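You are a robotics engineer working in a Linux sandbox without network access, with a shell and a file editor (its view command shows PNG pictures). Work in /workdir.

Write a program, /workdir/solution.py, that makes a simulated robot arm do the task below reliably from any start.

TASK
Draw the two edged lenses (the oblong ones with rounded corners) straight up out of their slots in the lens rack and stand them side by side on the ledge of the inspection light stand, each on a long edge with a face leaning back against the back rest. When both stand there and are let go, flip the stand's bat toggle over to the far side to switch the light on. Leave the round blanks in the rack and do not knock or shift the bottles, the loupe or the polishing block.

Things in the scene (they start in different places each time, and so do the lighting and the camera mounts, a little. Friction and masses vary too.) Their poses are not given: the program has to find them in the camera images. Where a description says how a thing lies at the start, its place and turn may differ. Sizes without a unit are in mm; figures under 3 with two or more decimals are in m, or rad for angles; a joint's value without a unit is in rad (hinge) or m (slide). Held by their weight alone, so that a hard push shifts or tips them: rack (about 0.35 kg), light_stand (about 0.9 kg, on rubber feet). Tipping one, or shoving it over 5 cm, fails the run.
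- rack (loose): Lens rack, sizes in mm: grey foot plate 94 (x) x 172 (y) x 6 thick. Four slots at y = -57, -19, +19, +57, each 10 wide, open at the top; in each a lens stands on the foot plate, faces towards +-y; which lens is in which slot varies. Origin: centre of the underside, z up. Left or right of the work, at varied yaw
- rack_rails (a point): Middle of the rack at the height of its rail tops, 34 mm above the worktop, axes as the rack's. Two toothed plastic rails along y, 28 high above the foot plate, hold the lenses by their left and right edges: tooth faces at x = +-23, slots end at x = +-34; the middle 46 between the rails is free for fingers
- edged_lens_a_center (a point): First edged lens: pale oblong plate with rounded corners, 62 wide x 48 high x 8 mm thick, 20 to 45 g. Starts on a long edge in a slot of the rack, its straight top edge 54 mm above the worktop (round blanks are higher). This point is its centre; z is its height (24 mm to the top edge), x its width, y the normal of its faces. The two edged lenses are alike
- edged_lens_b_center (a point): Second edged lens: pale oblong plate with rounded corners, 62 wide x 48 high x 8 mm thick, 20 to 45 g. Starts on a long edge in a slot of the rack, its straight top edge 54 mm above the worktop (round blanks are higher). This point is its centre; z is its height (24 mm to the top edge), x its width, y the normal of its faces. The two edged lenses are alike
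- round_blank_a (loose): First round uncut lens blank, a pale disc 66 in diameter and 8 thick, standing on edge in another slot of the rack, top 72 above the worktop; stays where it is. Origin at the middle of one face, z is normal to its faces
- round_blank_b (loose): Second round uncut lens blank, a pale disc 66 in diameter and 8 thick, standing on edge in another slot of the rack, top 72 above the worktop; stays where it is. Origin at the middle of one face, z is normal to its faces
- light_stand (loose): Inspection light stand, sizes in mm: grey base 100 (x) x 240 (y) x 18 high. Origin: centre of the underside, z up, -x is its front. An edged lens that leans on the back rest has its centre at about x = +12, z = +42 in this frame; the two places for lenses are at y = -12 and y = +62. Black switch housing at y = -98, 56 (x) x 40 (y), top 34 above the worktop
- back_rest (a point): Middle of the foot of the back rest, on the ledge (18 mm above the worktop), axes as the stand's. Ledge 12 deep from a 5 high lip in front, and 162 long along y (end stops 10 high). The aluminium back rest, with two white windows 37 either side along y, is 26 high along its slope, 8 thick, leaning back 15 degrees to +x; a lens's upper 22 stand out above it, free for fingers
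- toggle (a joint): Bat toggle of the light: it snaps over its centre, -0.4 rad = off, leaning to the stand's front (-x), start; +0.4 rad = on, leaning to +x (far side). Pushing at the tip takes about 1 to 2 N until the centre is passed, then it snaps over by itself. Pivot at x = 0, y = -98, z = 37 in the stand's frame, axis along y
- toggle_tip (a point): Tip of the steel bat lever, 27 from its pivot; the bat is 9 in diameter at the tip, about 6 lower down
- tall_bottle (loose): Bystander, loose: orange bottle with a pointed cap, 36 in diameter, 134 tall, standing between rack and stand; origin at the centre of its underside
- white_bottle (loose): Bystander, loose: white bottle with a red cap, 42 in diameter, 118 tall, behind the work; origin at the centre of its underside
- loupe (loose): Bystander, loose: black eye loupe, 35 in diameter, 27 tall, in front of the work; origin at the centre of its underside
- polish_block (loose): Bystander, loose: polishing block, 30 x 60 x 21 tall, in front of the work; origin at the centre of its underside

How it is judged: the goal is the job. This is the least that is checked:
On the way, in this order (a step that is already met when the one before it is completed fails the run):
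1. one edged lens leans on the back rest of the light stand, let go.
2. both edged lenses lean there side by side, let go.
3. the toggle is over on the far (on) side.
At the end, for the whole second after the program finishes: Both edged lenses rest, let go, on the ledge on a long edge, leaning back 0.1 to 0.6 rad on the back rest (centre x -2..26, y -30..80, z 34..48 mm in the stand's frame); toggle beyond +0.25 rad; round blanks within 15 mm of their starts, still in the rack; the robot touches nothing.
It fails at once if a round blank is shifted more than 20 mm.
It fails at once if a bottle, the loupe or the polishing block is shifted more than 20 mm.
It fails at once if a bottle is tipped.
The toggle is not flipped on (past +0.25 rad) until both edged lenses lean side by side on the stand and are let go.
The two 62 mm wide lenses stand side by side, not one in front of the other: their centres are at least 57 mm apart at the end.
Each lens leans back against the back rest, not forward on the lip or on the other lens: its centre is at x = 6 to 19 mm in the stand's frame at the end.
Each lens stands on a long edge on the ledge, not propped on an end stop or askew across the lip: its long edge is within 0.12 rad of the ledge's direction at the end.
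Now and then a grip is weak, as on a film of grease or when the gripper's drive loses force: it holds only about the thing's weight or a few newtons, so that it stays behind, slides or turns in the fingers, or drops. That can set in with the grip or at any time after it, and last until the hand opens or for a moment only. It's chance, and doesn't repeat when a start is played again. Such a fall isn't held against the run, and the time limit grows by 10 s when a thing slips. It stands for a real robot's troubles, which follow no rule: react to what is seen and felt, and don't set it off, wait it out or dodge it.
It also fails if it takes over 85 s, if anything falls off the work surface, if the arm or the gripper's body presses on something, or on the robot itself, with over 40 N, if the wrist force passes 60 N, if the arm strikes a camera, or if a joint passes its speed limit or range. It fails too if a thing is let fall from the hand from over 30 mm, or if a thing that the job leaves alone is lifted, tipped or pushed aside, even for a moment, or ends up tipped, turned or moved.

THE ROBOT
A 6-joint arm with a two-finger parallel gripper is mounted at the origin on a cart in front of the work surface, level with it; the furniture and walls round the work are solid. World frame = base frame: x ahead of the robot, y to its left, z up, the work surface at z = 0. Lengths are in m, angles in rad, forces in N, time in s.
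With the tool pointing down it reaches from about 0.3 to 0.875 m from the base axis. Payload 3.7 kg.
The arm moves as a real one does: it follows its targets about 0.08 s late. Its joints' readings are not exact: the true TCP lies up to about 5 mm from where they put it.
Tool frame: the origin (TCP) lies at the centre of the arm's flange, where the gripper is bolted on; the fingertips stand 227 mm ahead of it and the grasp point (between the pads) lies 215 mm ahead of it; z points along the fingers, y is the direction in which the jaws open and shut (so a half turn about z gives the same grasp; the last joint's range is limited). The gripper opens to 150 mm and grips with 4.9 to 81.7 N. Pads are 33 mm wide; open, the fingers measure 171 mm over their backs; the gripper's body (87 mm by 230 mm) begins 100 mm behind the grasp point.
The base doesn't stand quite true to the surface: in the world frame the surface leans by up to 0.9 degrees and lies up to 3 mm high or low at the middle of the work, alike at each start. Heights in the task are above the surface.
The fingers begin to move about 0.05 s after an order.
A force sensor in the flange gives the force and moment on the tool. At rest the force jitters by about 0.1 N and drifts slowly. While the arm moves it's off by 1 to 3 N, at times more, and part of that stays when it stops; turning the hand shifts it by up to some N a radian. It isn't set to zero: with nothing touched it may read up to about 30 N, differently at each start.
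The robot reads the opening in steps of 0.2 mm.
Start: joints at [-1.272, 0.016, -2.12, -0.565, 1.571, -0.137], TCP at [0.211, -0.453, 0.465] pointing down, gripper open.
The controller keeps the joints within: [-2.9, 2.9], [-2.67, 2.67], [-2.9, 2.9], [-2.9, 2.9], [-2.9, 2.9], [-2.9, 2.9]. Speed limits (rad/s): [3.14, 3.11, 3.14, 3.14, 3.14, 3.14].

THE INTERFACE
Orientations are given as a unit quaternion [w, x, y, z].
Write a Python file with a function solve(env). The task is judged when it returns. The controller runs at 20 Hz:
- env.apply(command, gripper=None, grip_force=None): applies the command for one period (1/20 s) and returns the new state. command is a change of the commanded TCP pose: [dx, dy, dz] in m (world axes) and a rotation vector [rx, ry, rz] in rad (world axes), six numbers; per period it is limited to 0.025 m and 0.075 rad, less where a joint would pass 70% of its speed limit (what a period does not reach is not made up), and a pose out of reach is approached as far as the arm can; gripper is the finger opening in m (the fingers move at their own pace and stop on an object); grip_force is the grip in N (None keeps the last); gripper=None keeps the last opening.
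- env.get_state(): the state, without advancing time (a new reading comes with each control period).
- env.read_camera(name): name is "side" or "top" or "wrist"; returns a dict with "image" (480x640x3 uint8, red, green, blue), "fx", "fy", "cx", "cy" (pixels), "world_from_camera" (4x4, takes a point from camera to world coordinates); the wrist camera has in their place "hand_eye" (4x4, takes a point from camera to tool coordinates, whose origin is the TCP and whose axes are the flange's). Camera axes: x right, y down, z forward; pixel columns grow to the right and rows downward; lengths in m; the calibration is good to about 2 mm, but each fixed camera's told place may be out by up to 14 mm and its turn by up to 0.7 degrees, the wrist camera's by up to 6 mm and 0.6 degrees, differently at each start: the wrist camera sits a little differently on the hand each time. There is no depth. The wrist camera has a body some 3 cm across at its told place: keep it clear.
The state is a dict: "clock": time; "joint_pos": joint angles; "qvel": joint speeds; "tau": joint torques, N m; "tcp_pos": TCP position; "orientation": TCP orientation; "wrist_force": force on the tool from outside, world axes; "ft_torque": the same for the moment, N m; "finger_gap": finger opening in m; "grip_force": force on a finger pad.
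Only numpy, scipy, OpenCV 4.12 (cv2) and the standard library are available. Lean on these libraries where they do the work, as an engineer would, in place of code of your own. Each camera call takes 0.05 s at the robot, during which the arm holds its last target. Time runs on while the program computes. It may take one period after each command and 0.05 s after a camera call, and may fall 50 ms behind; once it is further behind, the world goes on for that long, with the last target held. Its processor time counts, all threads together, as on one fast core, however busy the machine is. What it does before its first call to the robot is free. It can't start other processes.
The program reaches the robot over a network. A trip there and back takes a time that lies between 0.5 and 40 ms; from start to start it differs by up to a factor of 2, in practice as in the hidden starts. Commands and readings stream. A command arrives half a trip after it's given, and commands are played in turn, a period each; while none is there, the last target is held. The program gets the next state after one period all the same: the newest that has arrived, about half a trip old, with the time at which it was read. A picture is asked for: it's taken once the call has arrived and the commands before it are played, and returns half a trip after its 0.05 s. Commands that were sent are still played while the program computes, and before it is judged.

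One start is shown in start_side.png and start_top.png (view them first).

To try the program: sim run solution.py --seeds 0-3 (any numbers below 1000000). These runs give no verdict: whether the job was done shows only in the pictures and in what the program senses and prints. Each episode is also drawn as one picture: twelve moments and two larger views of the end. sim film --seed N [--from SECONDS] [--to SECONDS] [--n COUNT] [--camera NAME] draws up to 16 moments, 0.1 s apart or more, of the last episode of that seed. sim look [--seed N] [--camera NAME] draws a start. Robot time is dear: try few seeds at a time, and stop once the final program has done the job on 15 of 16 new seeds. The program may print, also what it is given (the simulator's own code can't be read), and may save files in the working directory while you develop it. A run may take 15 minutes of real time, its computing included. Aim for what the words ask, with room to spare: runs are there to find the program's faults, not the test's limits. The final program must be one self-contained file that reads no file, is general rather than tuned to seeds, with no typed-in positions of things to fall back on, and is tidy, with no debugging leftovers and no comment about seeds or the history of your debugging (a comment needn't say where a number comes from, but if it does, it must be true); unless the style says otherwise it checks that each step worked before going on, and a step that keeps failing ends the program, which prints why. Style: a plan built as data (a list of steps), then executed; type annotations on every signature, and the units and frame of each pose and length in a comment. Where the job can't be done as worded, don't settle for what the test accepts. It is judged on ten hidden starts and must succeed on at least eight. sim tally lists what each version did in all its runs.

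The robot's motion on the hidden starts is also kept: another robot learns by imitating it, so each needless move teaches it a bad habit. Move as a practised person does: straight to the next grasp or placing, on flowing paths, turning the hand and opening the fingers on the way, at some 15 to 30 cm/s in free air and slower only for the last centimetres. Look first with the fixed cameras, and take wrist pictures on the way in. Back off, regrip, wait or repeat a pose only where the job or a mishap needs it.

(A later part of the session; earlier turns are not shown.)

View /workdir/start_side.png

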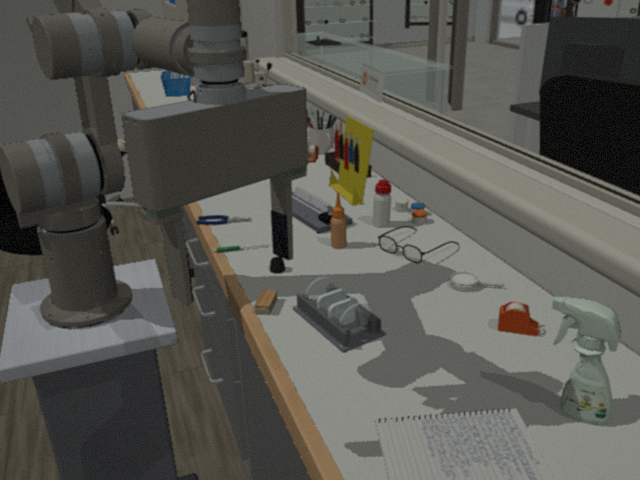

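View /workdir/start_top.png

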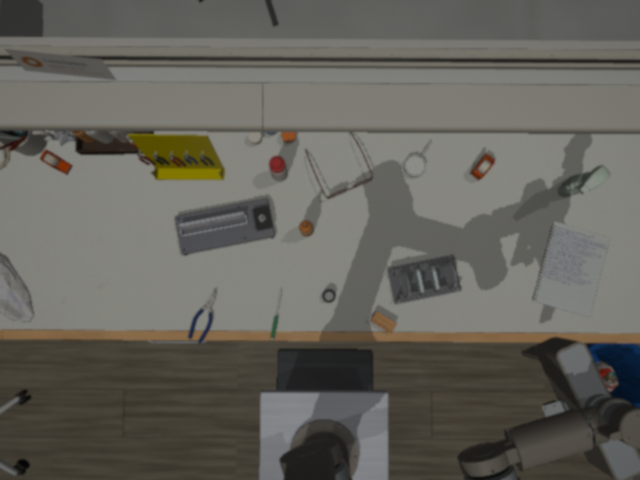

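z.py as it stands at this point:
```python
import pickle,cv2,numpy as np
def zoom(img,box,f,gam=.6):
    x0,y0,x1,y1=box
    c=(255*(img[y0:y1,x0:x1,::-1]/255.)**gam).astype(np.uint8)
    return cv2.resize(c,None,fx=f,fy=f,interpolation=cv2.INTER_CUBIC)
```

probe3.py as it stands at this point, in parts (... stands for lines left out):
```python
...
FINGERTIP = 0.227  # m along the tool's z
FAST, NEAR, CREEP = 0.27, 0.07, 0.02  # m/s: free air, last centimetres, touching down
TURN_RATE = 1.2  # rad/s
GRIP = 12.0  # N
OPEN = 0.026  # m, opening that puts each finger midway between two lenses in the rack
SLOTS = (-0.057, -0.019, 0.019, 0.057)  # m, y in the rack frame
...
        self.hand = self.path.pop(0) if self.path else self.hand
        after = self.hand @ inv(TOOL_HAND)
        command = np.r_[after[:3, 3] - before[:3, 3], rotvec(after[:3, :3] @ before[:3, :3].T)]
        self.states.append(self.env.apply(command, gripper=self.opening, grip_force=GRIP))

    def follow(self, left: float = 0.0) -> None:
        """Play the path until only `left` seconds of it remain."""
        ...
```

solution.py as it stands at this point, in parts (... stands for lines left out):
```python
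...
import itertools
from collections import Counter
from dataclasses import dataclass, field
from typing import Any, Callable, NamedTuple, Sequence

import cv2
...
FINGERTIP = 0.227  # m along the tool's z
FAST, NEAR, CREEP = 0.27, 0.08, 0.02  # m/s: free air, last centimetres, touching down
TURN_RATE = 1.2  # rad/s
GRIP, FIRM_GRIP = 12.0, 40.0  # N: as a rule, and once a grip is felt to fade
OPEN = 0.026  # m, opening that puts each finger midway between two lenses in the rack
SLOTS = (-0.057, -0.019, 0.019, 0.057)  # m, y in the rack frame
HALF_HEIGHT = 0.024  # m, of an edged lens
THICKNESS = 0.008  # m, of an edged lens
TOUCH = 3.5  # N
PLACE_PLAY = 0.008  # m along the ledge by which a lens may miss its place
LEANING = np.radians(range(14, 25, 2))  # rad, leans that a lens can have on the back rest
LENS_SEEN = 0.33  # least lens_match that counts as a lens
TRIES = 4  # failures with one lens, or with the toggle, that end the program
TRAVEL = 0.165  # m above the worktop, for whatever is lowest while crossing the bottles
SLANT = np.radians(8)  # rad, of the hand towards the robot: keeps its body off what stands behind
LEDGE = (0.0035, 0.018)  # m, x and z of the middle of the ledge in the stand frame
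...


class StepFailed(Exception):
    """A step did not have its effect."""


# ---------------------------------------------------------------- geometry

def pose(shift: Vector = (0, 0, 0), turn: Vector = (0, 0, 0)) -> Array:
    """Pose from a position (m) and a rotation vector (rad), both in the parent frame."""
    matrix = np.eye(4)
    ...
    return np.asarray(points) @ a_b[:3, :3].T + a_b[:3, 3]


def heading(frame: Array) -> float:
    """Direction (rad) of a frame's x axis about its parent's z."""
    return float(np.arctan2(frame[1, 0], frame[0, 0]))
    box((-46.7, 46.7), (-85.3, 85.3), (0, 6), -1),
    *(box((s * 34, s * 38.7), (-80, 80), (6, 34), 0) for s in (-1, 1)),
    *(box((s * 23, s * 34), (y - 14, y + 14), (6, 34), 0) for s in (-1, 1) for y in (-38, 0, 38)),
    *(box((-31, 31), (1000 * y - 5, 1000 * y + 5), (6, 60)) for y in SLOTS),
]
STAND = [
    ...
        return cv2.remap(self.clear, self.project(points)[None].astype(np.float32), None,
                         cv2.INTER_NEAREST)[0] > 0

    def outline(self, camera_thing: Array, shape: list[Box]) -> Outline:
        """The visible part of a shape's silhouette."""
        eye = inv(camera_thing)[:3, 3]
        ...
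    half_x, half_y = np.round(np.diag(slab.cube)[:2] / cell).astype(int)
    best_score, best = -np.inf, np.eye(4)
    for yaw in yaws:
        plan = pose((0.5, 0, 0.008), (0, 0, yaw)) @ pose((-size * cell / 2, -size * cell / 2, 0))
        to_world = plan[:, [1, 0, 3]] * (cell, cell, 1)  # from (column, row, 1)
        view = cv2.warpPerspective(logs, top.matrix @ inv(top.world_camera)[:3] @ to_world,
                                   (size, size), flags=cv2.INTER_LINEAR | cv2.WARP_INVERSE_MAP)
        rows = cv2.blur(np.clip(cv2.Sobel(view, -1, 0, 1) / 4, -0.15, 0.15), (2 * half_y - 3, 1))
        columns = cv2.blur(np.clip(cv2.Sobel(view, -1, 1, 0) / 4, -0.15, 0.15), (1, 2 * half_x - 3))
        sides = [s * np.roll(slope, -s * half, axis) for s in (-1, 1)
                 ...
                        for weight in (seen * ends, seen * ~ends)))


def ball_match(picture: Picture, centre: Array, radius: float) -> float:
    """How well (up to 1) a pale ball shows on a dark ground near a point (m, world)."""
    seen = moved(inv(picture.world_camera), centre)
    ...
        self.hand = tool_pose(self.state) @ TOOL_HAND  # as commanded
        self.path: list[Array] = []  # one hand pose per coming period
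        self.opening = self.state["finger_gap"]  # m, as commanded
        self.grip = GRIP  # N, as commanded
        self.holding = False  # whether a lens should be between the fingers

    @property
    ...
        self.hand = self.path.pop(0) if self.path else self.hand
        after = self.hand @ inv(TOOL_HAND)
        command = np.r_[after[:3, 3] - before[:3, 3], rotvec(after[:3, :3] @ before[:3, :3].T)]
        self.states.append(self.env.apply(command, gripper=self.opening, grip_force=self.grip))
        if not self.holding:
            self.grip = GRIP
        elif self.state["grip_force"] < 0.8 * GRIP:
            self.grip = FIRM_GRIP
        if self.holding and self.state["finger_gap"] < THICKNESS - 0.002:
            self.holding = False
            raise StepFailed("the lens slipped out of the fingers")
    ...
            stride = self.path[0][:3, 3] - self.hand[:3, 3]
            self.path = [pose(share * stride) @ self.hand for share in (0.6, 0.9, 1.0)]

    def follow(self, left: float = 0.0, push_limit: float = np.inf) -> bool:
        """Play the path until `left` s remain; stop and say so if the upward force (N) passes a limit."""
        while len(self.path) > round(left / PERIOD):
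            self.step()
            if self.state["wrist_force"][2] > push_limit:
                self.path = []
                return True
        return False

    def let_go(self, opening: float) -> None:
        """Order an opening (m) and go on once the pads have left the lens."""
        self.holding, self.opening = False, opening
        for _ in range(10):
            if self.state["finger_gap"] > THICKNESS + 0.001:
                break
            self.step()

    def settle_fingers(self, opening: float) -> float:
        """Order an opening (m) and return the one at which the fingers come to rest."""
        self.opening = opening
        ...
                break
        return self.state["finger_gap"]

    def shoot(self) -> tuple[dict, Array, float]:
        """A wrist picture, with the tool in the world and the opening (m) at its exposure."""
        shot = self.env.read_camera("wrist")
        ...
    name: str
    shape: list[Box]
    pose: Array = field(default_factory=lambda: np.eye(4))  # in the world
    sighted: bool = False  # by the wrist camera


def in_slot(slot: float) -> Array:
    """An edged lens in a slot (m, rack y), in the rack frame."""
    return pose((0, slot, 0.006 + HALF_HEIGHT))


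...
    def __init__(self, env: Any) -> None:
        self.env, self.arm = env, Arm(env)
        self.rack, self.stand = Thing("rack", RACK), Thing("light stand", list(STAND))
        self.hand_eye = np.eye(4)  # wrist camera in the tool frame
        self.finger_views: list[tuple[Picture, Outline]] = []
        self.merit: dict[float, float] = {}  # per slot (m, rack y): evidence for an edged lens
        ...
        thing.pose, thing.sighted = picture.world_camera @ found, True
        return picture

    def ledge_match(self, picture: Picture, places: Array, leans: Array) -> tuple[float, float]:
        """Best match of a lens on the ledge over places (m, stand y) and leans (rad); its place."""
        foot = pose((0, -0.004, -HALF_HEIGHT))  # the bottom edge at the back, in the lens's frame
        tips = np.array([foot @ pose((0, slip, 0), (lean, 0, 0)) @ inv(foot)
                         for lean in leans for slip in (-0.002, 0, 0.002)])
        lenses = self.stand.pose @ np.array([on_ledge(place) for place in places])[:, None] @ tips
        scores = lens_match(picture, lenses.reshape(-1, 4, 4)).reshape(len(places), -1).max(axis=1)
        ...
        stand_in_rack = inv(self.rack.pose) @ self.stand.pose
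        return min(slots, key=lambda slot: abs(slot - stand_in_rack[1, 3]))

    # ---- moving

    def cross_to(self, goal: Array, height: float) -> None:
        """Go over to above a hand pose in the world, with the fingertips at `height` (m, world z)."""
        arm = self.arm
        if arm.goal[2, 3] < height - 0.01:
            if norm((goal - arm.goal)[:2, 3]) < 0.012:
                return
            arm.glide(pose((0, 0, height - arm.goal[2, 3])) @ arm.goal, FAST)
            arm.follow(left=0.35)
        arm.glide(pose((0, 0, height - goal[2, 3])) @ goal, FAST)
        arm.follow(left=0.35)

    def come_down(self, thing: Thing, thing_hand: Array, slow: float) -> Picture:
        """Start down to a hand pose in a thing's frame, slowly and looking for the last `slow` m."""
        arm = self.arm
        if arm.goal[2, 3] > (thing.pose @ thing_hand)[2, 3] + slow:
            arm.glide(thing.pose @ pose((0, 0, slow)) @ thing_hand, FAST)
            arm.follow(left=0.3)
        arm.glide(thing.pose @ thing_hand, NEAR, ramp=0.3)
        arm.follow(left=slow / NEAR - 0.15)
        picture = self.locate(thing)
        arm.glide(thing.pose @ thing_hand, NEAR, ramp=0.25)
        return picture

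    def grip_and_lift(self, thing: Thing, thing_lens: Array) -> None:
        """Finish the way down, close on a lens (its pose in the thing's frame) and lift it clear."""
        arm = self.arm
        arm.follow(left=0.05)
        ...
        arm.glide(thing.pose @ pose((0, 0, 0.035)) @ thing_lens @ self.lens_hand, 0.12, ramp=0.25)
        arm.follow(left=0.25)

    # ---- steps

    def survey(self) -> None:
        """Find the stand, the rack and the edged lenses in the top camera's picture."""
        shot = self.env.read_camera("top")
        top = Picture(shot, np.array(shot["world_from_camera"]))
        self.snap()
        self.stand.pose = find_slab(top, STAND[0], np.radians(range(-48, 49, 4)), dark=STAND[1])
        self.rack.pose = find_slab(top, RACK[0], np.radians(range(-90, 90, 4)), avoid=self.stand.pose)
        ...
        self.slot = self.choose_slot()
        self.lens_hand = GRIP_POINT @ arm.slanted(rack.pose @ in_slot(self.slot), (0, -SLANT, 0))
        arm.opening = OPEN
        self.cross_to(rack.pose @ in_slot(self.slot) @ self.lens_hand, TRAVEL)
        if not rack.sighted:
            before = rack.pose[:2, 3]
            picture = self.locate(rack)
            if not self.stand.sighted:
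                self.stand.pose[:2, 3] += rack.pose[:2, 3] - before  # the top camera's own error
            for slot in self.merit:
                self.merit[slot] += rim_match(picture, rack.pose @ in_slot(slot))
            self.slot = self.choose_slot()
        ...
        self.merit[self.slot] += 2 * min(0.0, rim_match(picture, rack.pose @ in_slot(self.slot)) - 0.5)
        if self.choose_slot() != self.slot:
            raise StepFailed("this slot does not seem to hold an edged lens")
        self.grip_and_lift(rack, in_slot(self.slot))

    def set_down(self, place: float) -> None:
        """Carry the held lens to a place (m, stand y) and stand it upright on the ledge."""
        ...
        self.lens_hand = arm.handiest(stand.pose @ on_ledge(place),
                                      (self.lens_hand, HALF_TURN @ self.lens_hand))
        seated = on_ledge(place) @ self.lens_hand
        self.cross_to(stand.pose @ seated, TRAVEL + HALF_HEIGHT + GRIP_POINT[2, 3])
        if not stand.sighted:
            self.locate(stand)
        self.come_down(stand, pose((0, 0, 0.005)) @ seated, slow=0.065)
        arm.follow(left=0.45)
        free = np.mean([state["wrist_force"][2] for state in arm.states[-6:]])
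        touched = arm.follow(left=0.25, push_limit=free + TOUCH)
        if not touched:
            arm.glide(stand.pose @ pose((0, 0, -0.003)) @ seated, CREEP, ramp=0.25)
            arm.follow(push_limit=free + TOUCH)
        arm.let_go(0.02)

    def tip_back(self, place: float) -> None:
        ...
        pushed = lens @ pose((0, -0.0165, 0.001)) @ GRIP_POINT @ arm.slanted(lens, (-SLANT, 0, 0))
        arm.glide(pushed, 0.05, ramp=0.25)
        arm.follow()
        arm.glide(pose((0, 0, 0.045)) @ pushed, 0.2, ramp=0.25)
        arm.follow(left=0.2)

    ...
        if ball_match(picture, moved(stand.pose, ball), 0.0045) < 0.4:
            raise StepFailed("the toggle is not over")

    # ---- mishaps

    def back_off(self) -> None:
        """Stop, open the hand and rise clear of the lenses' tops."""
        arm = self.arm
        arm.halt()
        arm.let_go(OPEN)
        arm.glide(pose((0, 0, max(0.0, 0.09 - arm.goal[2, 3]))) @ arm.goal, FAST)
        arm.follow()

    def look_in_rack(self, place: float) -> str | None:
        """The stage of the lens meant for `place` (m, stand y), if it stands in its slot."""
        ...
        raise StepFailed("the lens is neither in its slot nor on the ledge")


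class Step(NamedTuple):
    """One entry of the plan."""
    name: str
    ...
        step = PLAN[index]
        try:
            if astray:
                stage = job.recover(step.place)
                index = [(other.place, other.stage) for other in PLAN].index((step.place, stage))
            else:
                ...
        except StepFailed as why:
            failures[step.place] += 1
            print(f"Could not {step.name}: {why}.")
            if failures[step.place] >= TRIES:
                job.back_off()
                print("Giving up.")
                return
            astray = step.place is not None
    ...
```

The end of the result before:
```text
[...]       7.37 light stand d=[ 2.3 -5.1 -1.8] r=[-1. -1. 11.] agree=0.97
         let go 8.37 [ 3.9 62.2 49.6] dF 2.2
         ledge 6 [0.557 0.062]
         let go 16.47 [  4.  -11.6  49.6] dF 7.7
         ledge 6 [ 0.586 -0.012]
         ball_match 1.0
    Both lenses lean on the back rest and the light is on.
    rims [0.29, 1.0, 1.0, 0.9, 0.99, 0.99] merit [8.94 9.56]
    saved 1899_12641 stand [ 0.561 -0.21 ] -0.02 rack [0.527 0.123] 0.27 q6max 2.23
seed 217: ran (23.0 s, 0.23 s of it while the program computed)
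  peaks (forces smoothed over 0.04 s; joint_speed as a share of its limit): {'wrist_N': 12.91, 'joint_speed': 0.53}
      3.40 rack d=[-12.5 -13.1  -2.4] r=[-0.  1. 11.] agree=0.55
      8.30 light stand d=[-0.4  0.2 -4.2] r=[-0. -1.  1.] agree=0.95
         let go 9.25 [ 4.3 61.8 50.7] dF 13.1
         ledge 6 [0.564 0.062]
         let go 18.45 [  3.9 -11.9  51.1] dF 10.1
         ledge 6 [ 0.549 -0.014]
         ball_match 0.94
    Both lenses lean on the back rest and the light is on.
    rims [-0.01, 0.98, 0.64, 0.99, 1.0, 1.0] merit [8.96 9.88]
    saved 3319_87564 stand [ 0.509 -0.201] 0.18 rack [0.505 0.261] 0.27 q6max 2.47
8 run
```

```bash
cd /workdir; python3 - <<'E'
import pickle,cv2,numpy as np
from z import zoom
out=[]
for r,j in (('9218_78829',5),('7371_41143',4)):
    D=pickle.load(open(f'data/r_{r}.pkl','rb'));out.append(zoom(D['shots'][D['ev'][j]['k']][3]['image'],(0,0,640,420),1.5,.8))
cv2.imwrite('m.png',np.hstack(out))
E
```

View /workdir/m.png

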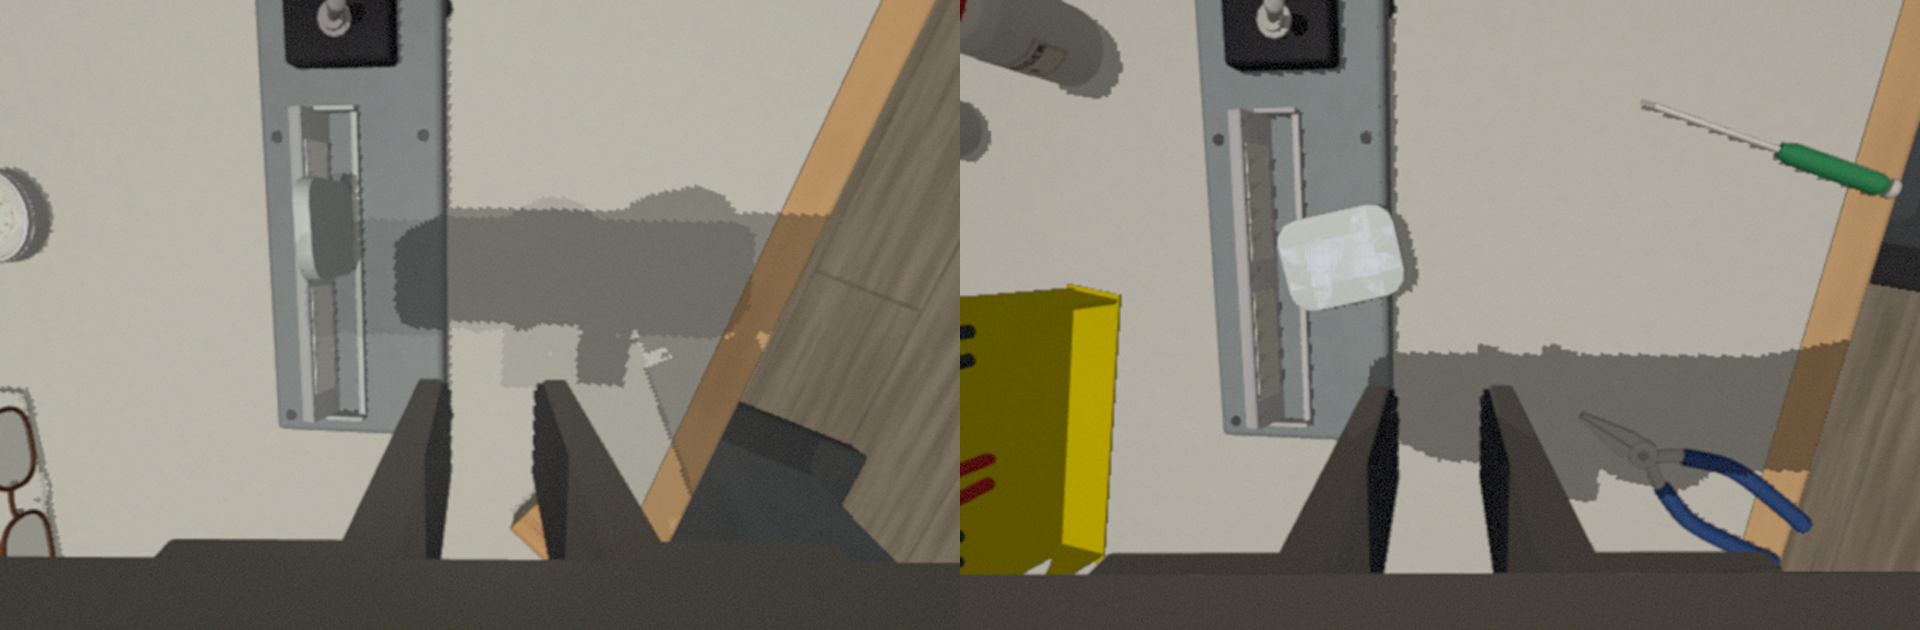

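```bash
cd /workdir; cp solution.py v2.py; python3 - <<'E'
s=open('solution.py').read()
def rep(a,b):
    global s
    assert s.count(a)==1,a
    s=s.replace(a,b)
# no squeeze reflex
rep("GRIP, FIRM_GRIP = 12.0, 40.0  # N: as a rule, and once a grip is felt to fade","GRIP = 12.0  # N")
rep('''grip_force=self.grip))
        if not self.holding:
            self.grip = GRIP
        elif self.state["grip_force"] < 0.8 * GRIP:
            self.grip = FIRM_GRIP
''','''grip_force=GRIP))
''')
rep('''        self.grip = GRIP  # N, as commanded
''','')
rep('''    def follow(self, left: float = 0.0, push_limit: float = np.inf) -> bool:
        """Play the path until `left` s remain; stop and say so if the upward force (N) passes a limit."""
        while len(self.path) > round(left / PERIOD):
            self.step()
            if self.state["wrist_force"][2] > push_limit:
                self.path = []
                return True
        return False

    def let_go(self, opening: float) -> None:
        """Order an opening (m) and go on once the pads have left the lens."""
        self.holding, self.opening = False, opening
        for _ in range(10):
            if self.state["finger_gap"] > THICKNESS + 0.001:
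                break
            self.step()
''','''    def follow(self, left: float = 0.0, until: Callable[[dict], bool] | None = None) -> bool:
        """Play the path until `left` s remain; stop short, and say so, if a reading meets `until`."""
        while len(self.path) > round(left / PERIOD):
            self.step()
            if until and until(self.state):
                self.path = []
                return True
        return False

    def touch_down(self, depth: float) -> None:
        """Finish a way down and creep on by up to `depth` (m), stopping at the first touch."""
        self.follow(left=0.45)
        free = np.mean([state["wrist_force"][2] for state in self.states[-6:]])  # N

        def touches(state: dict) -> bool:
            """Whether something pushes the hand up."""
            return state["wrist_force"][2] > free + TOUCH

        if not self.follow(left=0.25, until=touches):
            self.glide(raised(self.goal, -depth), CREEP, ramp=0.25)
            self.follow(until=touches)

    def close_on(self, width: float) -> None:
        """Close the fingers and check that they hold something of this width (m)."""
        self.opening = 0.0
        for count in range(30):
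            self.step()
            if count >= 3 and self.states[-2]["finger_gap"] - self.state["finger_gap"] < 0.0005:
                break
        if abs(self.state["finger_gap"] - width) > 0.0025:
            raise StepFailed("there is no lens between the fingers")
        self.holding = True

    def let_go(self, opening: float) -> None:
        """Order an opening (m) and go on once the pads have left the lens."""
        free = min(self.state["finger_gap"] + 0.001, opening - 0.001)
        self.holding, self.opening = False, opening
        for _ in range(10):
            if self.state["finger_gap"] > free:
                break
            self.step()

    def cross_to(self, goal: Array, height: float) -> None:
        """Go over to above a hand pose in the world, with the fingertips at `height` (m, world z)."""
        if self.goal[2, 3] < height - 0.01:
            if norm((goal - self.goal)[:2, 3]) < 0.012 and norm(rotvec(inv(goal) @ self.goal)) < 0.1:
                return
            self.glide(raised(self.goal, height - self.goal[2, 3]), FAST)
            self.follow(left=0.35)
        self.glide(raised(goal, height - goal[2, 3]), FAST)
        self.follow(left=0.35)

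    def lower_to(self, goal: Array, slow: float) -> None:
        """Start down to a hand pose in the world, slowly for the last `slow` m."""
        if self.goal[2, 3] > goal[2, 3] + slow:
            self.glide(raised(goal, slow), FAST)
            self.follow(left=0.3)
        self.glide(goal, NEAR, ramp=0.3)
''')
i=s.index("    def settle_fingers(");j=s.index("    def shoot(");s=s[:i]+s[j:]
rep('''def heading(''','''def raised(world_frame: Array, height: float) -> Array:
    """A pose in the world moved up by `height` (m)."""
    return pose((0, 0, height)) @ world_frame


def heading(''')
i=s.index("    # ---- moving");j=s.index("    # ---- steps")
s=s[:i]+'''    # ---- moving

    def come_down(self, thing: Thing, thing_hand: Array, slow: float) -> Picture:
        """Start down to a hand pose in a thing's frame, slowly and looking for the last `slow` m."""
        self.arm.lower_to(thing.pose @ thing_hand, slow)
        self.arm.follow(left=slow / NEAR - 0.15)
        picture = self.locate(thing)
        self.arm.glide(thing.pose @ thing_hand, NEAR, ramp=0.25)
        return picture

    def grip_and_lift(self) -> None:
        """Finish the way down, close on a lens's faces and lift it; grip anew if the grip gives way."""
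        arm = self.arm
        gripping = arm.goal
        arm.follow(left=0.05)
        for _ in range(TRIES):
            arm.close_on(THICKNESS)
            arm.glide(raised(gripping, 0.035), 0.12, ramp=0.25)
            if not arm.follow(left=0.25, until=lambda state: state["grip_force"] < GRIP / 2):
                return
            print("The grip gave way; gripping again.")
            arm.glide(gripping, NEAR, ramp=0.15)
            arm.follow()
            arm.let_go(0.016)
        raise StepFailed("the grip keeps giving way")

'''+s[j:]
s=s.replace("self.cross_to(","arm.cross_to(")
rep("        self.grip_and_lift(rack, in_slot(self.slot))\n","        self.grip_and_lift()\n")
rep('''        arm.follow(left=0.45)
        free = np.mean([state["wrist_force"][2] for state in arm.states[-6:]])
        touched = arm.follow(left=0.25, push_limit=free + TOUCH)
        if not touched:
            arm.glide(stand.pose @ pose((0, 0, -0.003)) @ seated, CREEP, ramp=0.25)
            arm.follow(push_limit=free + TOUCH)
''','''        arm.touch_down(0.009)
''')
rep("TRAVEL + HALF_HEIGHT + GRIP_POINT[2, 3])","CARRY)")
rep("TRAVEL = 0.165  # m above the worktop, for whatever is lowest while crossing the bottles","TRAVEL, CARRY = 0.165, 0.2  # m, world z of the fingertips over the bottles: empty, with a lens")
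rep("arm.glide(pose((0, 0, 0.045)) @ pushed,","arm.glide(raised(pushed, 0.045),")
rep('''        top = Picture(shot, np.array(shot["world_from_camera"]))
''','''        top = self.top = Picture(shot, np.array(shot["world_from_camera"]))
''')
rep('''                self.stand.pose[:2, 3] += rack.pose[:2, 3] - before  # the top camera's own error
''','''                top_error = pose((*(rack.pose[:2, 3] - before), 0))
                self.stand.pose = top_error @ self.stand.pose
                self.top.world_camera = top_error @ self.top.world_camera
''')
rep('''        self.hand_eye = np.eye(4)  # wrist''','''        self.top: Picture | None = None  # the scene at the start
        self.hand_eye = np.eye(4)  # wrist''')
rep('''    def ledge_match(self, picture: Picture, places: Array, leans: Array) -> tuple[float, float]:
        """Best match of a lens on the ledge over places (m, stand y) and leans (rad); its place."""
        foot = pose((0, -0.004, -HALF_HEIGHT))  # the bottom edge at the back, in the lens's frame
        tips = np.array([foot @ pose((0, slip, 0), (lean, 0, 0)) @ inv(foot)
''','''    def ledge_match(self, picture: Picture, places: Array, leans: Array,
                    stance: Array = np.eye(4)) -> tuple[float, float]:
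        """Best match of a lens on the ledge over places (m, stand y) and leans (rad); its place.

        `stance` is the lens in the frame of one that stands on a long edge.
        """
        foot = pose((0, -0.004, -HALF_HEIGHT))  # the bottom edge at the back, in the lens's frame
        tips = np.array([foot @ pose((0, slip, 0), (lean, 0, 0)) @ inv(foot) @ stance
''')
# plan views
rep('''    def outline(self, camera_thing''','''    def plan(self, layer: Array, world_plane: Array, cell: float, size: int) -> tuple[Array, Array]:
        """An image layer seen square on to a plane: rows along its x, columns along its y, `cell` m each.

        Also returns the 4x3 matrix from (column, row, 1) to the world.
        """
        corner = world_plane @ pose((-size * cell / 2, -size * cell / 2, 0))
        to_world = corner[:, [1, 0, 3]] * (cell, cell, 1)
        to_image = self.matrix @ inv(self.world_camera)[:3] @ to_world
        flags = cv2.INTER_LINEAR | cv2.WARP_INVERSE_MAP
        return cv2.warpPerspective(layer, to_image, (size, size), flags=flags), to_world

    def outline(self, camera_thing''')
rep('''        plan = pose((0.5, 0, 0.008), (0, 0, yaw)) @ pose((-size * cell / 2, -size * cell / 2, 0))
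        to_world = plan[:, [1, 0, 3]] * (cell, cell, 1)  # from (column, row, 1)
        view = cv2.warpPerspective(logs, top.matrix @ inv(top.world_camera)[:3] @ to_world,
                                   (size, size), flags=cv2.INTER_LINEAR | cv2.WARP_INVERSE_MAP)
''','''        view, to_world = top.plan(logs, pose((0.5, 0, 0.008), (0, 0, yaw)), cell, size)
''')
rep('''def ball_match(''','''def flat_lens_guesses(picture: Picture, world_plane: Array) -> list[Array]:
    """Poses in the world, on a level plane near its origin, that look most like a lens's face."""
    cell, size, half = 0.0015, 440, 28  # m, cells of the plan view, cells of half the template
    view, to_world = picture.plan(np.log(picture.grey + 10), world_plane, cell, size)
    clear, _ = picture.plan(cv2.erode(picture.clear, np.ones((5, 5))), world_plane, cell, size)
    slope = (cv2.Sobel(view, -1, 0, 1) + 1j * cv2.Sobel(view, -1, 1, 0)) / 8
    edges = clear * np.tanh(abs(slope) / 0.012) * np.exp(2j * np.angle(slope))
    yaws, scores = np.radians(range(0, 180, 10)), []
    for yaw in yaws:
        spots, normals = (part[:, [0, 2]] @ (1, 1j) * np.exp(1j * yaw) for part in LENS[:2])
        template = np.zeros((2 * half + 1,) * 2, complex)
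        rows, columns = (np.round(half + part / cell).astype(int) for part in (spots.real, spots.imag))
        template[rows, columns] = normals ** 2
        scores.append(sum(cv2.filter2D(np.float32(part(edges)), -1, cv2.blur(part(template), (2, 2)))
                          for part in (np.real, np.imag)))
    best, guesses = np.max(scores, axis=0), []
    for _ in range(6):
        column, row = cv2.minMaxLoc(best)[3]
        cv2.circle(best, (column, row), 10, 0, -1)
        yaw = heading(world_plane) + yaws[np.argmax([score[row, column] for score in scores])]
        guesses.append(pose(to_world[:3] @ (column, row, 1), (0, 0, yaw)))
    return guesses


def ball_match(''')
i=s.index("    # ---- mishaps");j=s.index("class Step(")
s=s[:i].rstrip()+'''


# ---------------------------------------------------------------- mishaps

FLAT = pose(turn=(np.pi / 2, 0, 0))  # a lens lying flat, in a frame with z up and x along its width
ON_END = pose((0, 0, 0.007), (0, np.pi / 2, 0))  # a lens on a short edge, in the frame of an upright one
ACROSS = pose(turn=(0, 0, np.pi / 2))
# The hand in a lens's frame, at 45 degrees to its face and with a corner of each pad on a short edge.
END_GRIP = pose((0, 0.0085, -0.0055), (-np.pi / 4, 0, 0)) @ ACROSS @ DOWN


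class Obstacles:
    """Points (m, world) on what a hand low over the worktop has to keep off."""

    def __init__(self, top: Picture, things: Sequence[Thing]) -> None:
        logs = np.log(top.colour.astype(np.float32) + 10)
        clouds = []
        for height in (0.01, 0.03, 0.06, 0.1, 0.135):  # m
            view, to_world = top.plan(logs, pose((0.5, 0, height)), 0.005, 220)
            view -= np.median(view[80:140], axis=(0, 1))
            colour, level = np.ptp(view, axis=2), view.mean(axis=2)
            found = colour > 1.1 if height > 0.03 else (colour > 0.4) | (level < -1)
            rows, columns = np.nonzero(found)
            clouds.append(np.c_[columns, rows, np.ones(len(rows))] @ to_world[:3].T)
        cloud = np.vstack(clouds)
        cloud = cloud[(cloud[:, 0] > 0.22) & ~np.any([thing.under(cloud) for thing in things], axis=0)]
        clouds = [cloud]
        for thing in things:
            for block in thing.shape:
                counts = 2 + (norm(block.cube[:3, :2], axis=0) / 0.004).astype(int)
                lid = list(itertools.product(*(np.linspace(-1, 1, count) for count in counts), [1]))
                clouds.append(moved(thing.pose @ block.cube, lid))
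        self.points = np.vstack(clouds)

    def clearance(self, world_hand: Array, opening: float) -> float:
        """Distance (m) from a hand at an opening (m), and what it holds, to the nearest point."""
        points = abs(moved(inv(world_hand @ inv(TOOL_HAND)), self.points))
        blocks = (((0.017, opening / 2 + 0.011), 0.115, FINGERTIP),  # half x and y, from z, to z (m)
                  ((0.03, 0.115), 0.0, 0.115), ((0.09, 0.045), 0.0, 0.04))
        return min(norm(np.maximum(np.c_[points[:, :2] - half, low - points[:, 2], points[:, 2] - high], 0),
                        axis=1).min() for half, low, high in blocks)


class Rescue:
    """Finds a lens that went astray and gets it back to a stage of the plan."""

    def __init__(self, job: Job, place: float) -> None:
        self.job, self.arm = job, job.arm
        self.place = place  # m, stand y that the lens is meant for

    @cached_property
    def obstacles(self) -> Obstacles:
        """The rack, the stand and whatever else the top camera showed."""
        return Obstacles(self.job.top, (self.job.rack, self.job.stand))

    def worktop(self, x: float, y: float, yaw: float) -> Array:
        """A frame on the worktop at x, y (m, world), turned by `yaw` (rad)."""
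        start, end = self.job.rack.pose[:3, 3], self.job.stand.pose[:3, 3]
        share = ((x, y) - start[:2]) @ (end - start)[:2] / norm((end - start)[:2]) ** 2
        return pose((x, y, start[2] + share * (end[2] - start[2])), (0, 0, yaw))

    def run(self) -> str:
        """Look for the lens, nearest place first; return the stage it is at in the end."""
        job, here = self.job, self.arm.goal
        looks = [(norm((job.rack.pose @ in_slot(job.slot) - here)[:2, 3]), self.look_in_rack),
                 (norm((job.stand.pose @ on_ledge(self.place) - here)[:2, 3]), self.look_on_ledge),
                 (0.06, partial(self.look_on_worktop, here))]
        for _, look in sorted(looks, key=lambda pair: pair[0]):
            if stage := look():
                return stage
        raise LensLost("the lens is not in its slot, on the ledge or flat on the worktop")

    def look_in_rack(self) -> str | None:
        """The lens's stage, if it stands in its slot."""
        job, arm = self.job, self.arm
        lens = job.rack.pose @ in_slot(job.slot)
        arm.cross_to(lens @ arm.slanted(lens, (0, -SLANT, 0)), TRAVEL)
        arm.follow()
        picture = job.locate(job.rack)
        return "in rack" if rim_match(picture, job.rack.pose @ in_slot(job.slot)) > 0.5 else None

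    def look_on_ledge(self) -> str | None:
        """The lens's stage, if it is on the ledge; unless it leans where it should, take it again."""
        job, arm, stand = self.job, self.arm, self.job.stand
        middle = stand.pose @ on_ledge(0.025)
        arm.cross_to(middle @ pose((0, 0.1, 0)) @ arm.slanted(middle, (-SLANT, 0, 0))
                     @ pose((-0.04, 0, 0)), TRAVEL)
        arm.follow()
        picture = job.locate(stand)
        places = np.array([y for y in np.arange(-0.032, 0.083, 0.002)
                           if all(abs(y - other) > 0.05 for other in job.placed)])
        leaning = job.ledge_match(picture, places, LEANING)
        upright = job.ledge_match(picture, places, np.zeros(1))
        on_end = job.ledge_match(picture, places, np.r_[0, LEANING], ON_END)
        best = max(leaning, upright, on_end)
        score, found = best
        if score < LENS_FOUND:
            return None
        if best == leaning and abs(found - self.place) < PLACE_PLAY:
            return "leaning"
        lens = on_ledge(found)
        grip_point = pose((0, 0, 0.014 if best == on_end else 0)) @ GRIP_POINT
        job.lens_hand = grip_point @ arm.slanted(stand.pose @ lens, (0, 0, 0))
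        arm.opening = 0.056
        arm.cross_to(stand.pose @ lens @ job.lens_hand, TRAVEL)
        job.come_down(stand, lens @ job.lens_hand, slow=0.055)
        job.grip_and_lift()
        if best != on_end:
            return "held"
        foot = self.free_spot() @ pose((0.03, 0, 0.001), (0, -0.35, 0)) @ ACROSS
        self.put_down(foot, pose((0, 0, HALF_HEIGHT)) @ job.lens_hand, 0.05)
        return self.look_on_worktop(arm.goal)

    def look_on_worktop(self, near: Array) -> str | None:
        """If the lens lies flat near a pose in the world, stand it up and take it; its stage."""
        for _ in range(3):
            lying = self.find_flat(near)
            if lying is None:
                return None
            if self.room_at(lying) > 0.008:
                self.stand_up(lying)
                return "held"
            self.move_flat(lying)
            near = self.arm.goal
        raise StepFailed("there is no room to stand the lens up")

    def find_flat(self, near: Array) -> Array | None:
        """Look for a flat lens: a frame in the world under its centre, x along its width, z up."""
        job, arm = self.job, self.arm
        yaw = heading(arm.goal)
        nudges = np.array([pose((x, y, 0), (0, 0, 25 * turn))
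                           for x, y, turn in itertools.product((-0.0015, 0, 0.0015), repeat=3)])
        for behind in (0.07, 0.27, -0.13):  # m, of the hand along the tool's x
            x, y = near[:2, 3] - behind * np.array([np.cos(yaw), np.sin(yaw)])
            arm.cross_to(pose((np.clip(x, 0.34, 0.62), np.clip(y, -0.4, 0.4), 0), (0, 0, yaw)) @ DOWN, 0.24)
            arm.follow()
            picture = job.snap()
            eye, finds = picture.world_camera[:3, 3], [(LENS_FOUND, None)]
            for face in flat_lens_guesses(picture, raised(self.worktop(*near[:2, 3], 0), THICKNESS)):
                centre = face[:3, 3]
                on_base = centre + (eye - centre) * 0.02 / (eye[2] - centre[2])
                if job.stand.under(on_base):
                    face[:3, 3] = on_base
                if job.rack.under(centre) or norm(face[:3, 3] - moved(job.stand.pose, TOGGLE)) < 0.03:
                    continue
                for _ in range(4):
                    scores = lens_match(picture, face @ nudges @ pose((0, 0, -THICKNESS / 2)) @ FLAT)
                    face = face @ nudges[scores.argmax()]
                finds.append((scores.max(), raised(face, -THICKNESS)))
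            print("flat", [(round(a, 2), b is not None and np.round(b[:3, 3], 3)) for a, b in finds])
            lying = max(finds, key=lambda find: find[0])[1]
            if lying is not None:
                return lying
        return None

    def room_at(self, lying: Array) -> float:
        """Room (m) for rolling the hand sideways over a lens that lies on this frame in the world."""
        x, y, z = lying[:3, 3]
        if abs(np.sin(heading(lying) - np.arctan2(y, x))) > 0.4 or not 0.38 < x < 0.6:
            return 0.0
        return min(self.obstacles.clearance(lying @ pose((0, 0, 0.002), (roll, 0, 0)) @ ACROSS @ DOWN, 0.08)
                   for roll in (-np.pi / 4, 0, np.pi / 4))

    def free_spot(self) -> Array:
        """A roomy frame on the worktop near the hand, its x pointing away from the robot."""
        spots = [self.worktop(x, y, np.arctan2(y, x))
                 for x in np.arange(0.4, 0.59, 0.03) for y in np.arange(-0.39, 0.4, 0.03)]
        return max(spots, key=lambda spot: min(self.room_at(spot), 0.035)
                   - 0.03 * norm((spot - self.arm.goal)[:2, 3]))

    def put_down(self, foot: Array, foot_hand: Array, opening: float) -> None:
        """Carry the held lens to a frame in the world, given the hand in it, and let go (m)."""
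        arm = self.arm
        goal = foot @ arm.handiest(foot, (foot_hand, HALF_TURN @ foot_hand))
        arm.cross_to(goal, CARRY)
        arm.lower_to(raised(goal, 0.008), slow=0.03)
        arm.touch_down(0.014)
        arm.let_go(opening)

    def take_flat(self, goal: Array, width: float) -> None:
        """Grip a flat lens across `width` (m), with the hand in the world just above its support."""
        arm = self.arm
        arm.opening = width + 0.016
        arm.cross_to(goal, TRAVEL)
        arm.lower_to(raised(goal, 0.005), slow=0.03)
        arm.touch_down(0.009)
        arm.glide(raised(tool_pose(arm.state) @ TOOL_HAND, 0.001), NEAR, ramp=0.15)
        arm.follow()
        arm.close_on(width)

    def move_flat(self, lying: Array) -> None:
        """Take a flat lens from above and lay it where there is room to stand it up."""
        arm = self.arm
        grips = [(turn @ pose((along, 0, 0.001)) @ arm.slanted(lying @ turn, (0, 0, 0)), width)
                 for turn, width in ((np.eye(4), 2 * HALF_HEIGHT), (ACROSS, WIDTH))
                 for along in (0, -0.009, 0.009, -0.016, 0.016)]
        rooms = [min(self.obstacles.clearance(lying @ hand, width + 0.016), 0.005) for hand, width in grips]
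        if max(rooms) < 0.001:
            raise LensLost("there is no room for the fingers around the lens")
        hand, width = grips[int(np.argmax(rooms))]
        self.take_flat(lying @ hand, width)
        self.put_down(self.free_spot(), hand, width + 0.016)

    def stand_up(self, lying: Array) -> None:
        """Take a flat lens by its ends, roll it upright, set it down, and grip it by its faces."""
        job, arm = self.job, self.arm
        flat = lying @ pose((0, 0, THICKNESS / 2)) @ FLAT
        grip = arm.handiest(flat, (END_GRIP, END_GRIP @ HALF_TURN))
        self.take_flat(flat @ grip, WIDTH)
        upright = lying @ pose((0, 0, HALF_HEIGHT))
        arm.glide(raised(arm.goal, 0.04), 0.12)
        arm.follow(left=0.25)
        arm.glide(raised(upright, 0.03) @ grip, FAST)
        arm.follow(left=0.1)
        arm.glide(raised(upright, 0.005) @ grip, NEAR)
        arm.touch_down(0.011)
        arm.let_go(WIDTH + 0.02)
        job.lens_hand = GRIP_POINT @ arm.slanted(upright, (0, 0, 0))
        arm.cross_to(upright @ job.lens_hand, 0.1)
        arm.opening = 0.036
        arm.follow()
        arm.lower_to(upright @ job.lens_hand, slow=0.04)
        job.grip_and_lift()


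# ---------------------------------------------------------------- the plan

'''+s[j:]
rep('''    sighted: bool = False  # by the wrist camera
''','''    sighted: bool = False  # by the wrist camera

    def under(self, points: Array) -> Array:
        """Whether its foot is under each point (m, world)."""
        return (abs(moved(inv(self.pose @ self.shape[0].cube), points)[..., :2]) < 1.05).all(axis=-1)
''')
rep('''    def shoot(self)''','''    def back_off(self) -> None:
        """Stop, open the hand and rise clear of the lenses' tops."""
        self.halt()
        self.let_go(max(OPEN, self.state["finger_gap"] + 0.01))
        self.glide(raised(self.goal, max(0.0, 0.09 - self.goal[2, 3])), FAST)
        self.follow()

    def shoot(self)''')
rep('''    """A step did not have its effect."""
''','''    """A step did not have its effect."""


class LensLost(StepFailed):
    """A lens is out of reach of any further try."""
''')
rep("stage = job.recover(step.place)","stage = Rescue(job, step.place).run()")
rep('''            if failures[step.place] >= TRIES:
                job.back_off()
''','''            job.arm.back_off()
            if failures[step.place] >= TRIES or isinstance(why, LensLost):
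''')
rep("from typing","from functools import cached_property, partial\nfrom typing")
rep("LENS_SEEN = 0.33  # least lens_match that counts as a lens","LENS_SEEN, LENS_FOUND = 0.3, 0.38  # least lens_match for a lens where expected, and in a search")
rep("THICKNESS = 0.008  # m, of an edged lens","WIDTH, THICKNESS = 0.062, 0.008  # m, of an edged lens")
rep("(6, 60)) for y in SLOTS","(6, 68)) for y in SLOTS")
open('solution.py','w').write(s)
E
cat > t16.py <<'E'
import pickle,glob,time
from solution import *
class E:
    def get_state(s): return dict(tcp_pos=[.5,0,.4],orientation=[0,1,0,0],finger_gap=0,joint_pos=np.zeros(6))
out=[]
for r,k in (('9218_78829',5),('7371_41143',4),('4550_67440',-1),('4058_16944',3),('1899_12641',3),('2979_9644',3)):
    D=pickle.load(open(f'data/r_{r}.pkl','rb'));j=Job(E());j.rack.pose=D['rack'];j.stand.pose=D['stand']
    t=D['shots'][0][3];j.top=Picture(t,t['world_from_camera']);e0=D['ev'][1];
    old=find_slab(j.top,RACK[0],np.array([heading(D['rack'])]),avoid=D['stand']);j.top.world_camera=pose((*(D['rack']-old)[:2,3],0))@j.top.world_camera
    e=D['ev'][k];p=Picture(D['shots'][e['k']][3],e['wc']);p.clear=e['clear'].astype('f')
    pl=np.arange(-.032,.083,.002)
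    print(r,np.round([j.ledge_match(p,pl,LEANING),j.ledge_match(p,pl,[0]),j.ledge_match(p,pl,np.r_[0,LEANING],ON_END)],3).tolist())
    R=Rescue(j,.062);j.snap=lambda:p;j.arm.cross_to=lambda*a:0;t0=time.time();l=R.find_flat(e['wc']);t1=time.time()
    j.arm.hand=D['stand']@DOWN;sp=R.free_spot();print('t',t1-t0,time.time()-t1,len(R.obstacles.points),sp[:3,3],R.room_at(sp))
    if l is not None: print('lying',l[:3,3],heading(l))
    im=j.top.colour[...,::-1].copy();im=cv2.resize(im,None,fx=2,fy=2);C=inv(j.top.world_camera);P=R.obstacles.points;P=P[np.argsort(P[:,2])]
    for u,z in zip(j.top.project(moved(C,P*(1,1,0))),P[:,2]): cv2.circle(im,(u*2).astype(int),1,(0,0,255) if z>.09 else (255,0,0),-1)
    cv2.circle(im,(j.top.project(moved(C,sp[:3,3]))*2).astype(int),20,(0,255,0),2);out.append(im[200:760,180:1100])
cv2.imwrite('m.png',np.vstack([np.hstack(out[i:i+2]) for i in (0,2,4)]))
E
python3 t16.py
```

View /workdir/m.png

```text
9218_78829 [[0.198, -0.022], [0.287, -0.024], [0.441, 0.004]]
flat [(0.38, False), (np.float64(0.48), array([ 0.471, -0.28 ,  0.016])), (np.float64(0.44), array([ 0.496, -0.336,  0.016])), (np.float64(0.31), array([ 0.431, -0.302, -0.004])), (np.float64(0.18), array([ 0.5  , -0.349,  0.016])), (np.float64(0.27), array([ 0.256, -0.314, -0.004]))]
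t 0.29978418350219727 0.507861852645874 7890 [ 0.4        -0.39       -0.00465583] 0.023701155367976796
lying [ 0.47114545 -0.28017487  0.01582389] 1.9198621771937625
7371_41143 [[0.13, -0.024], [0.26, -0.022], [0.024, -0.026]]
flat [(0.38, False), (np.float64(0.84), array([0.542, 0.214, 0.02 ])), (np.float64(0.44), array([0.551, 0.157, 0.02 ])), (np.float64(0.11), array([0.576, 0.29 , 0.02 ])), (np.float64(0.64), array([0.53 , 0.267, 0.02 ])), (np.float64(0.09), array([0.548, 0.172, 0.02 ]))]
t 0.3095214366912842 0.4955265522003174 7031 [ 0.43        0.18       -0.00045577] 0.029527866526546764
lying [0.54195942 0.21370433 0.019544  ] 0.4240658503988659
4550_67440 [[0.219, 0.064], [0.587, 0.014], [0.796, 0.038]]
flat [(0.38, False), (np.float64(0.7), array([ 0.718, -0.225,  0.   ])), (np.float64(0.46), array([ 0.341, -0.164,  0.   ])), (np.float64(0.22), array([ 0.497, -0.138,  0.02 ]))]
t 0.2795834541320801 0.5844602584838867 8954 [ 0.43       -0.39       -0.00060717] 0.02690501788825575
lying [ 7.17632467e-01 -2.24794008e-01  1.00436102e-04] 2.231428027592629
4058_16944 [[0.34, -0.028], [0.363, -0.024], [0.282, -0.03]]
flat [(0.38, False), (np.float64(0.79), array([ 0.736,  0.165, -0.001])), (np.float64(0.51), array([ 0.689,  0.144, -0.001])), (np.float64(0.36), array([0.517, 0.081, 0.019]))]
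t 0.2808215618133545 0.5477197170257568 8524 [0.4        0.39       0.00320366] 0.028209903616613026
lying [ 0.73603418  0.16454451 -0.0013401 ] 0.6360987755982987
1899_12641 [[0.039, 0.082], [0.0, -0.032], [0.048, 0.072]]
flat [(0.38, False), (np.float64(0.65), array([ 0.714, -0.222, -0.002]))]
t 0.25932741165161133 0.5701212882995605 8542 [ 0.43      -0.36      -0.0041013] 0.025883019153540205
lying [ 0.71386201 -0.22231386 -0.00164379] 2.169395102393195
2979_9644 [[0.0, -0.032], [0.0, -0.032], [0.0, -0.032]]
flat [(0.38, False), (np.float64(0.43), array([ 0.715, -0.222, -0.002])), (np.float64(0.49), array([ 0.484,  0.057, -0.002])), (np.float64(0.49), array([ 0.431, -0.074, -0.002])), (np.float64(0.17), array([ 0.446, -0.023, -0.002])), (np.float64(0.3), array([ 0.645, -0.124, -0.002])), (np.float64(0.46), array([ 0.372, -0.06 , -0.002]))]
t 0.32468152046203613 0.43074464797973633 6221 [ 0.58       -0.36       -0.00501706] 0.03738633428086347
lying [ 0.4314053  -0.07436995 -0.00171947] 2.717526803190927
```

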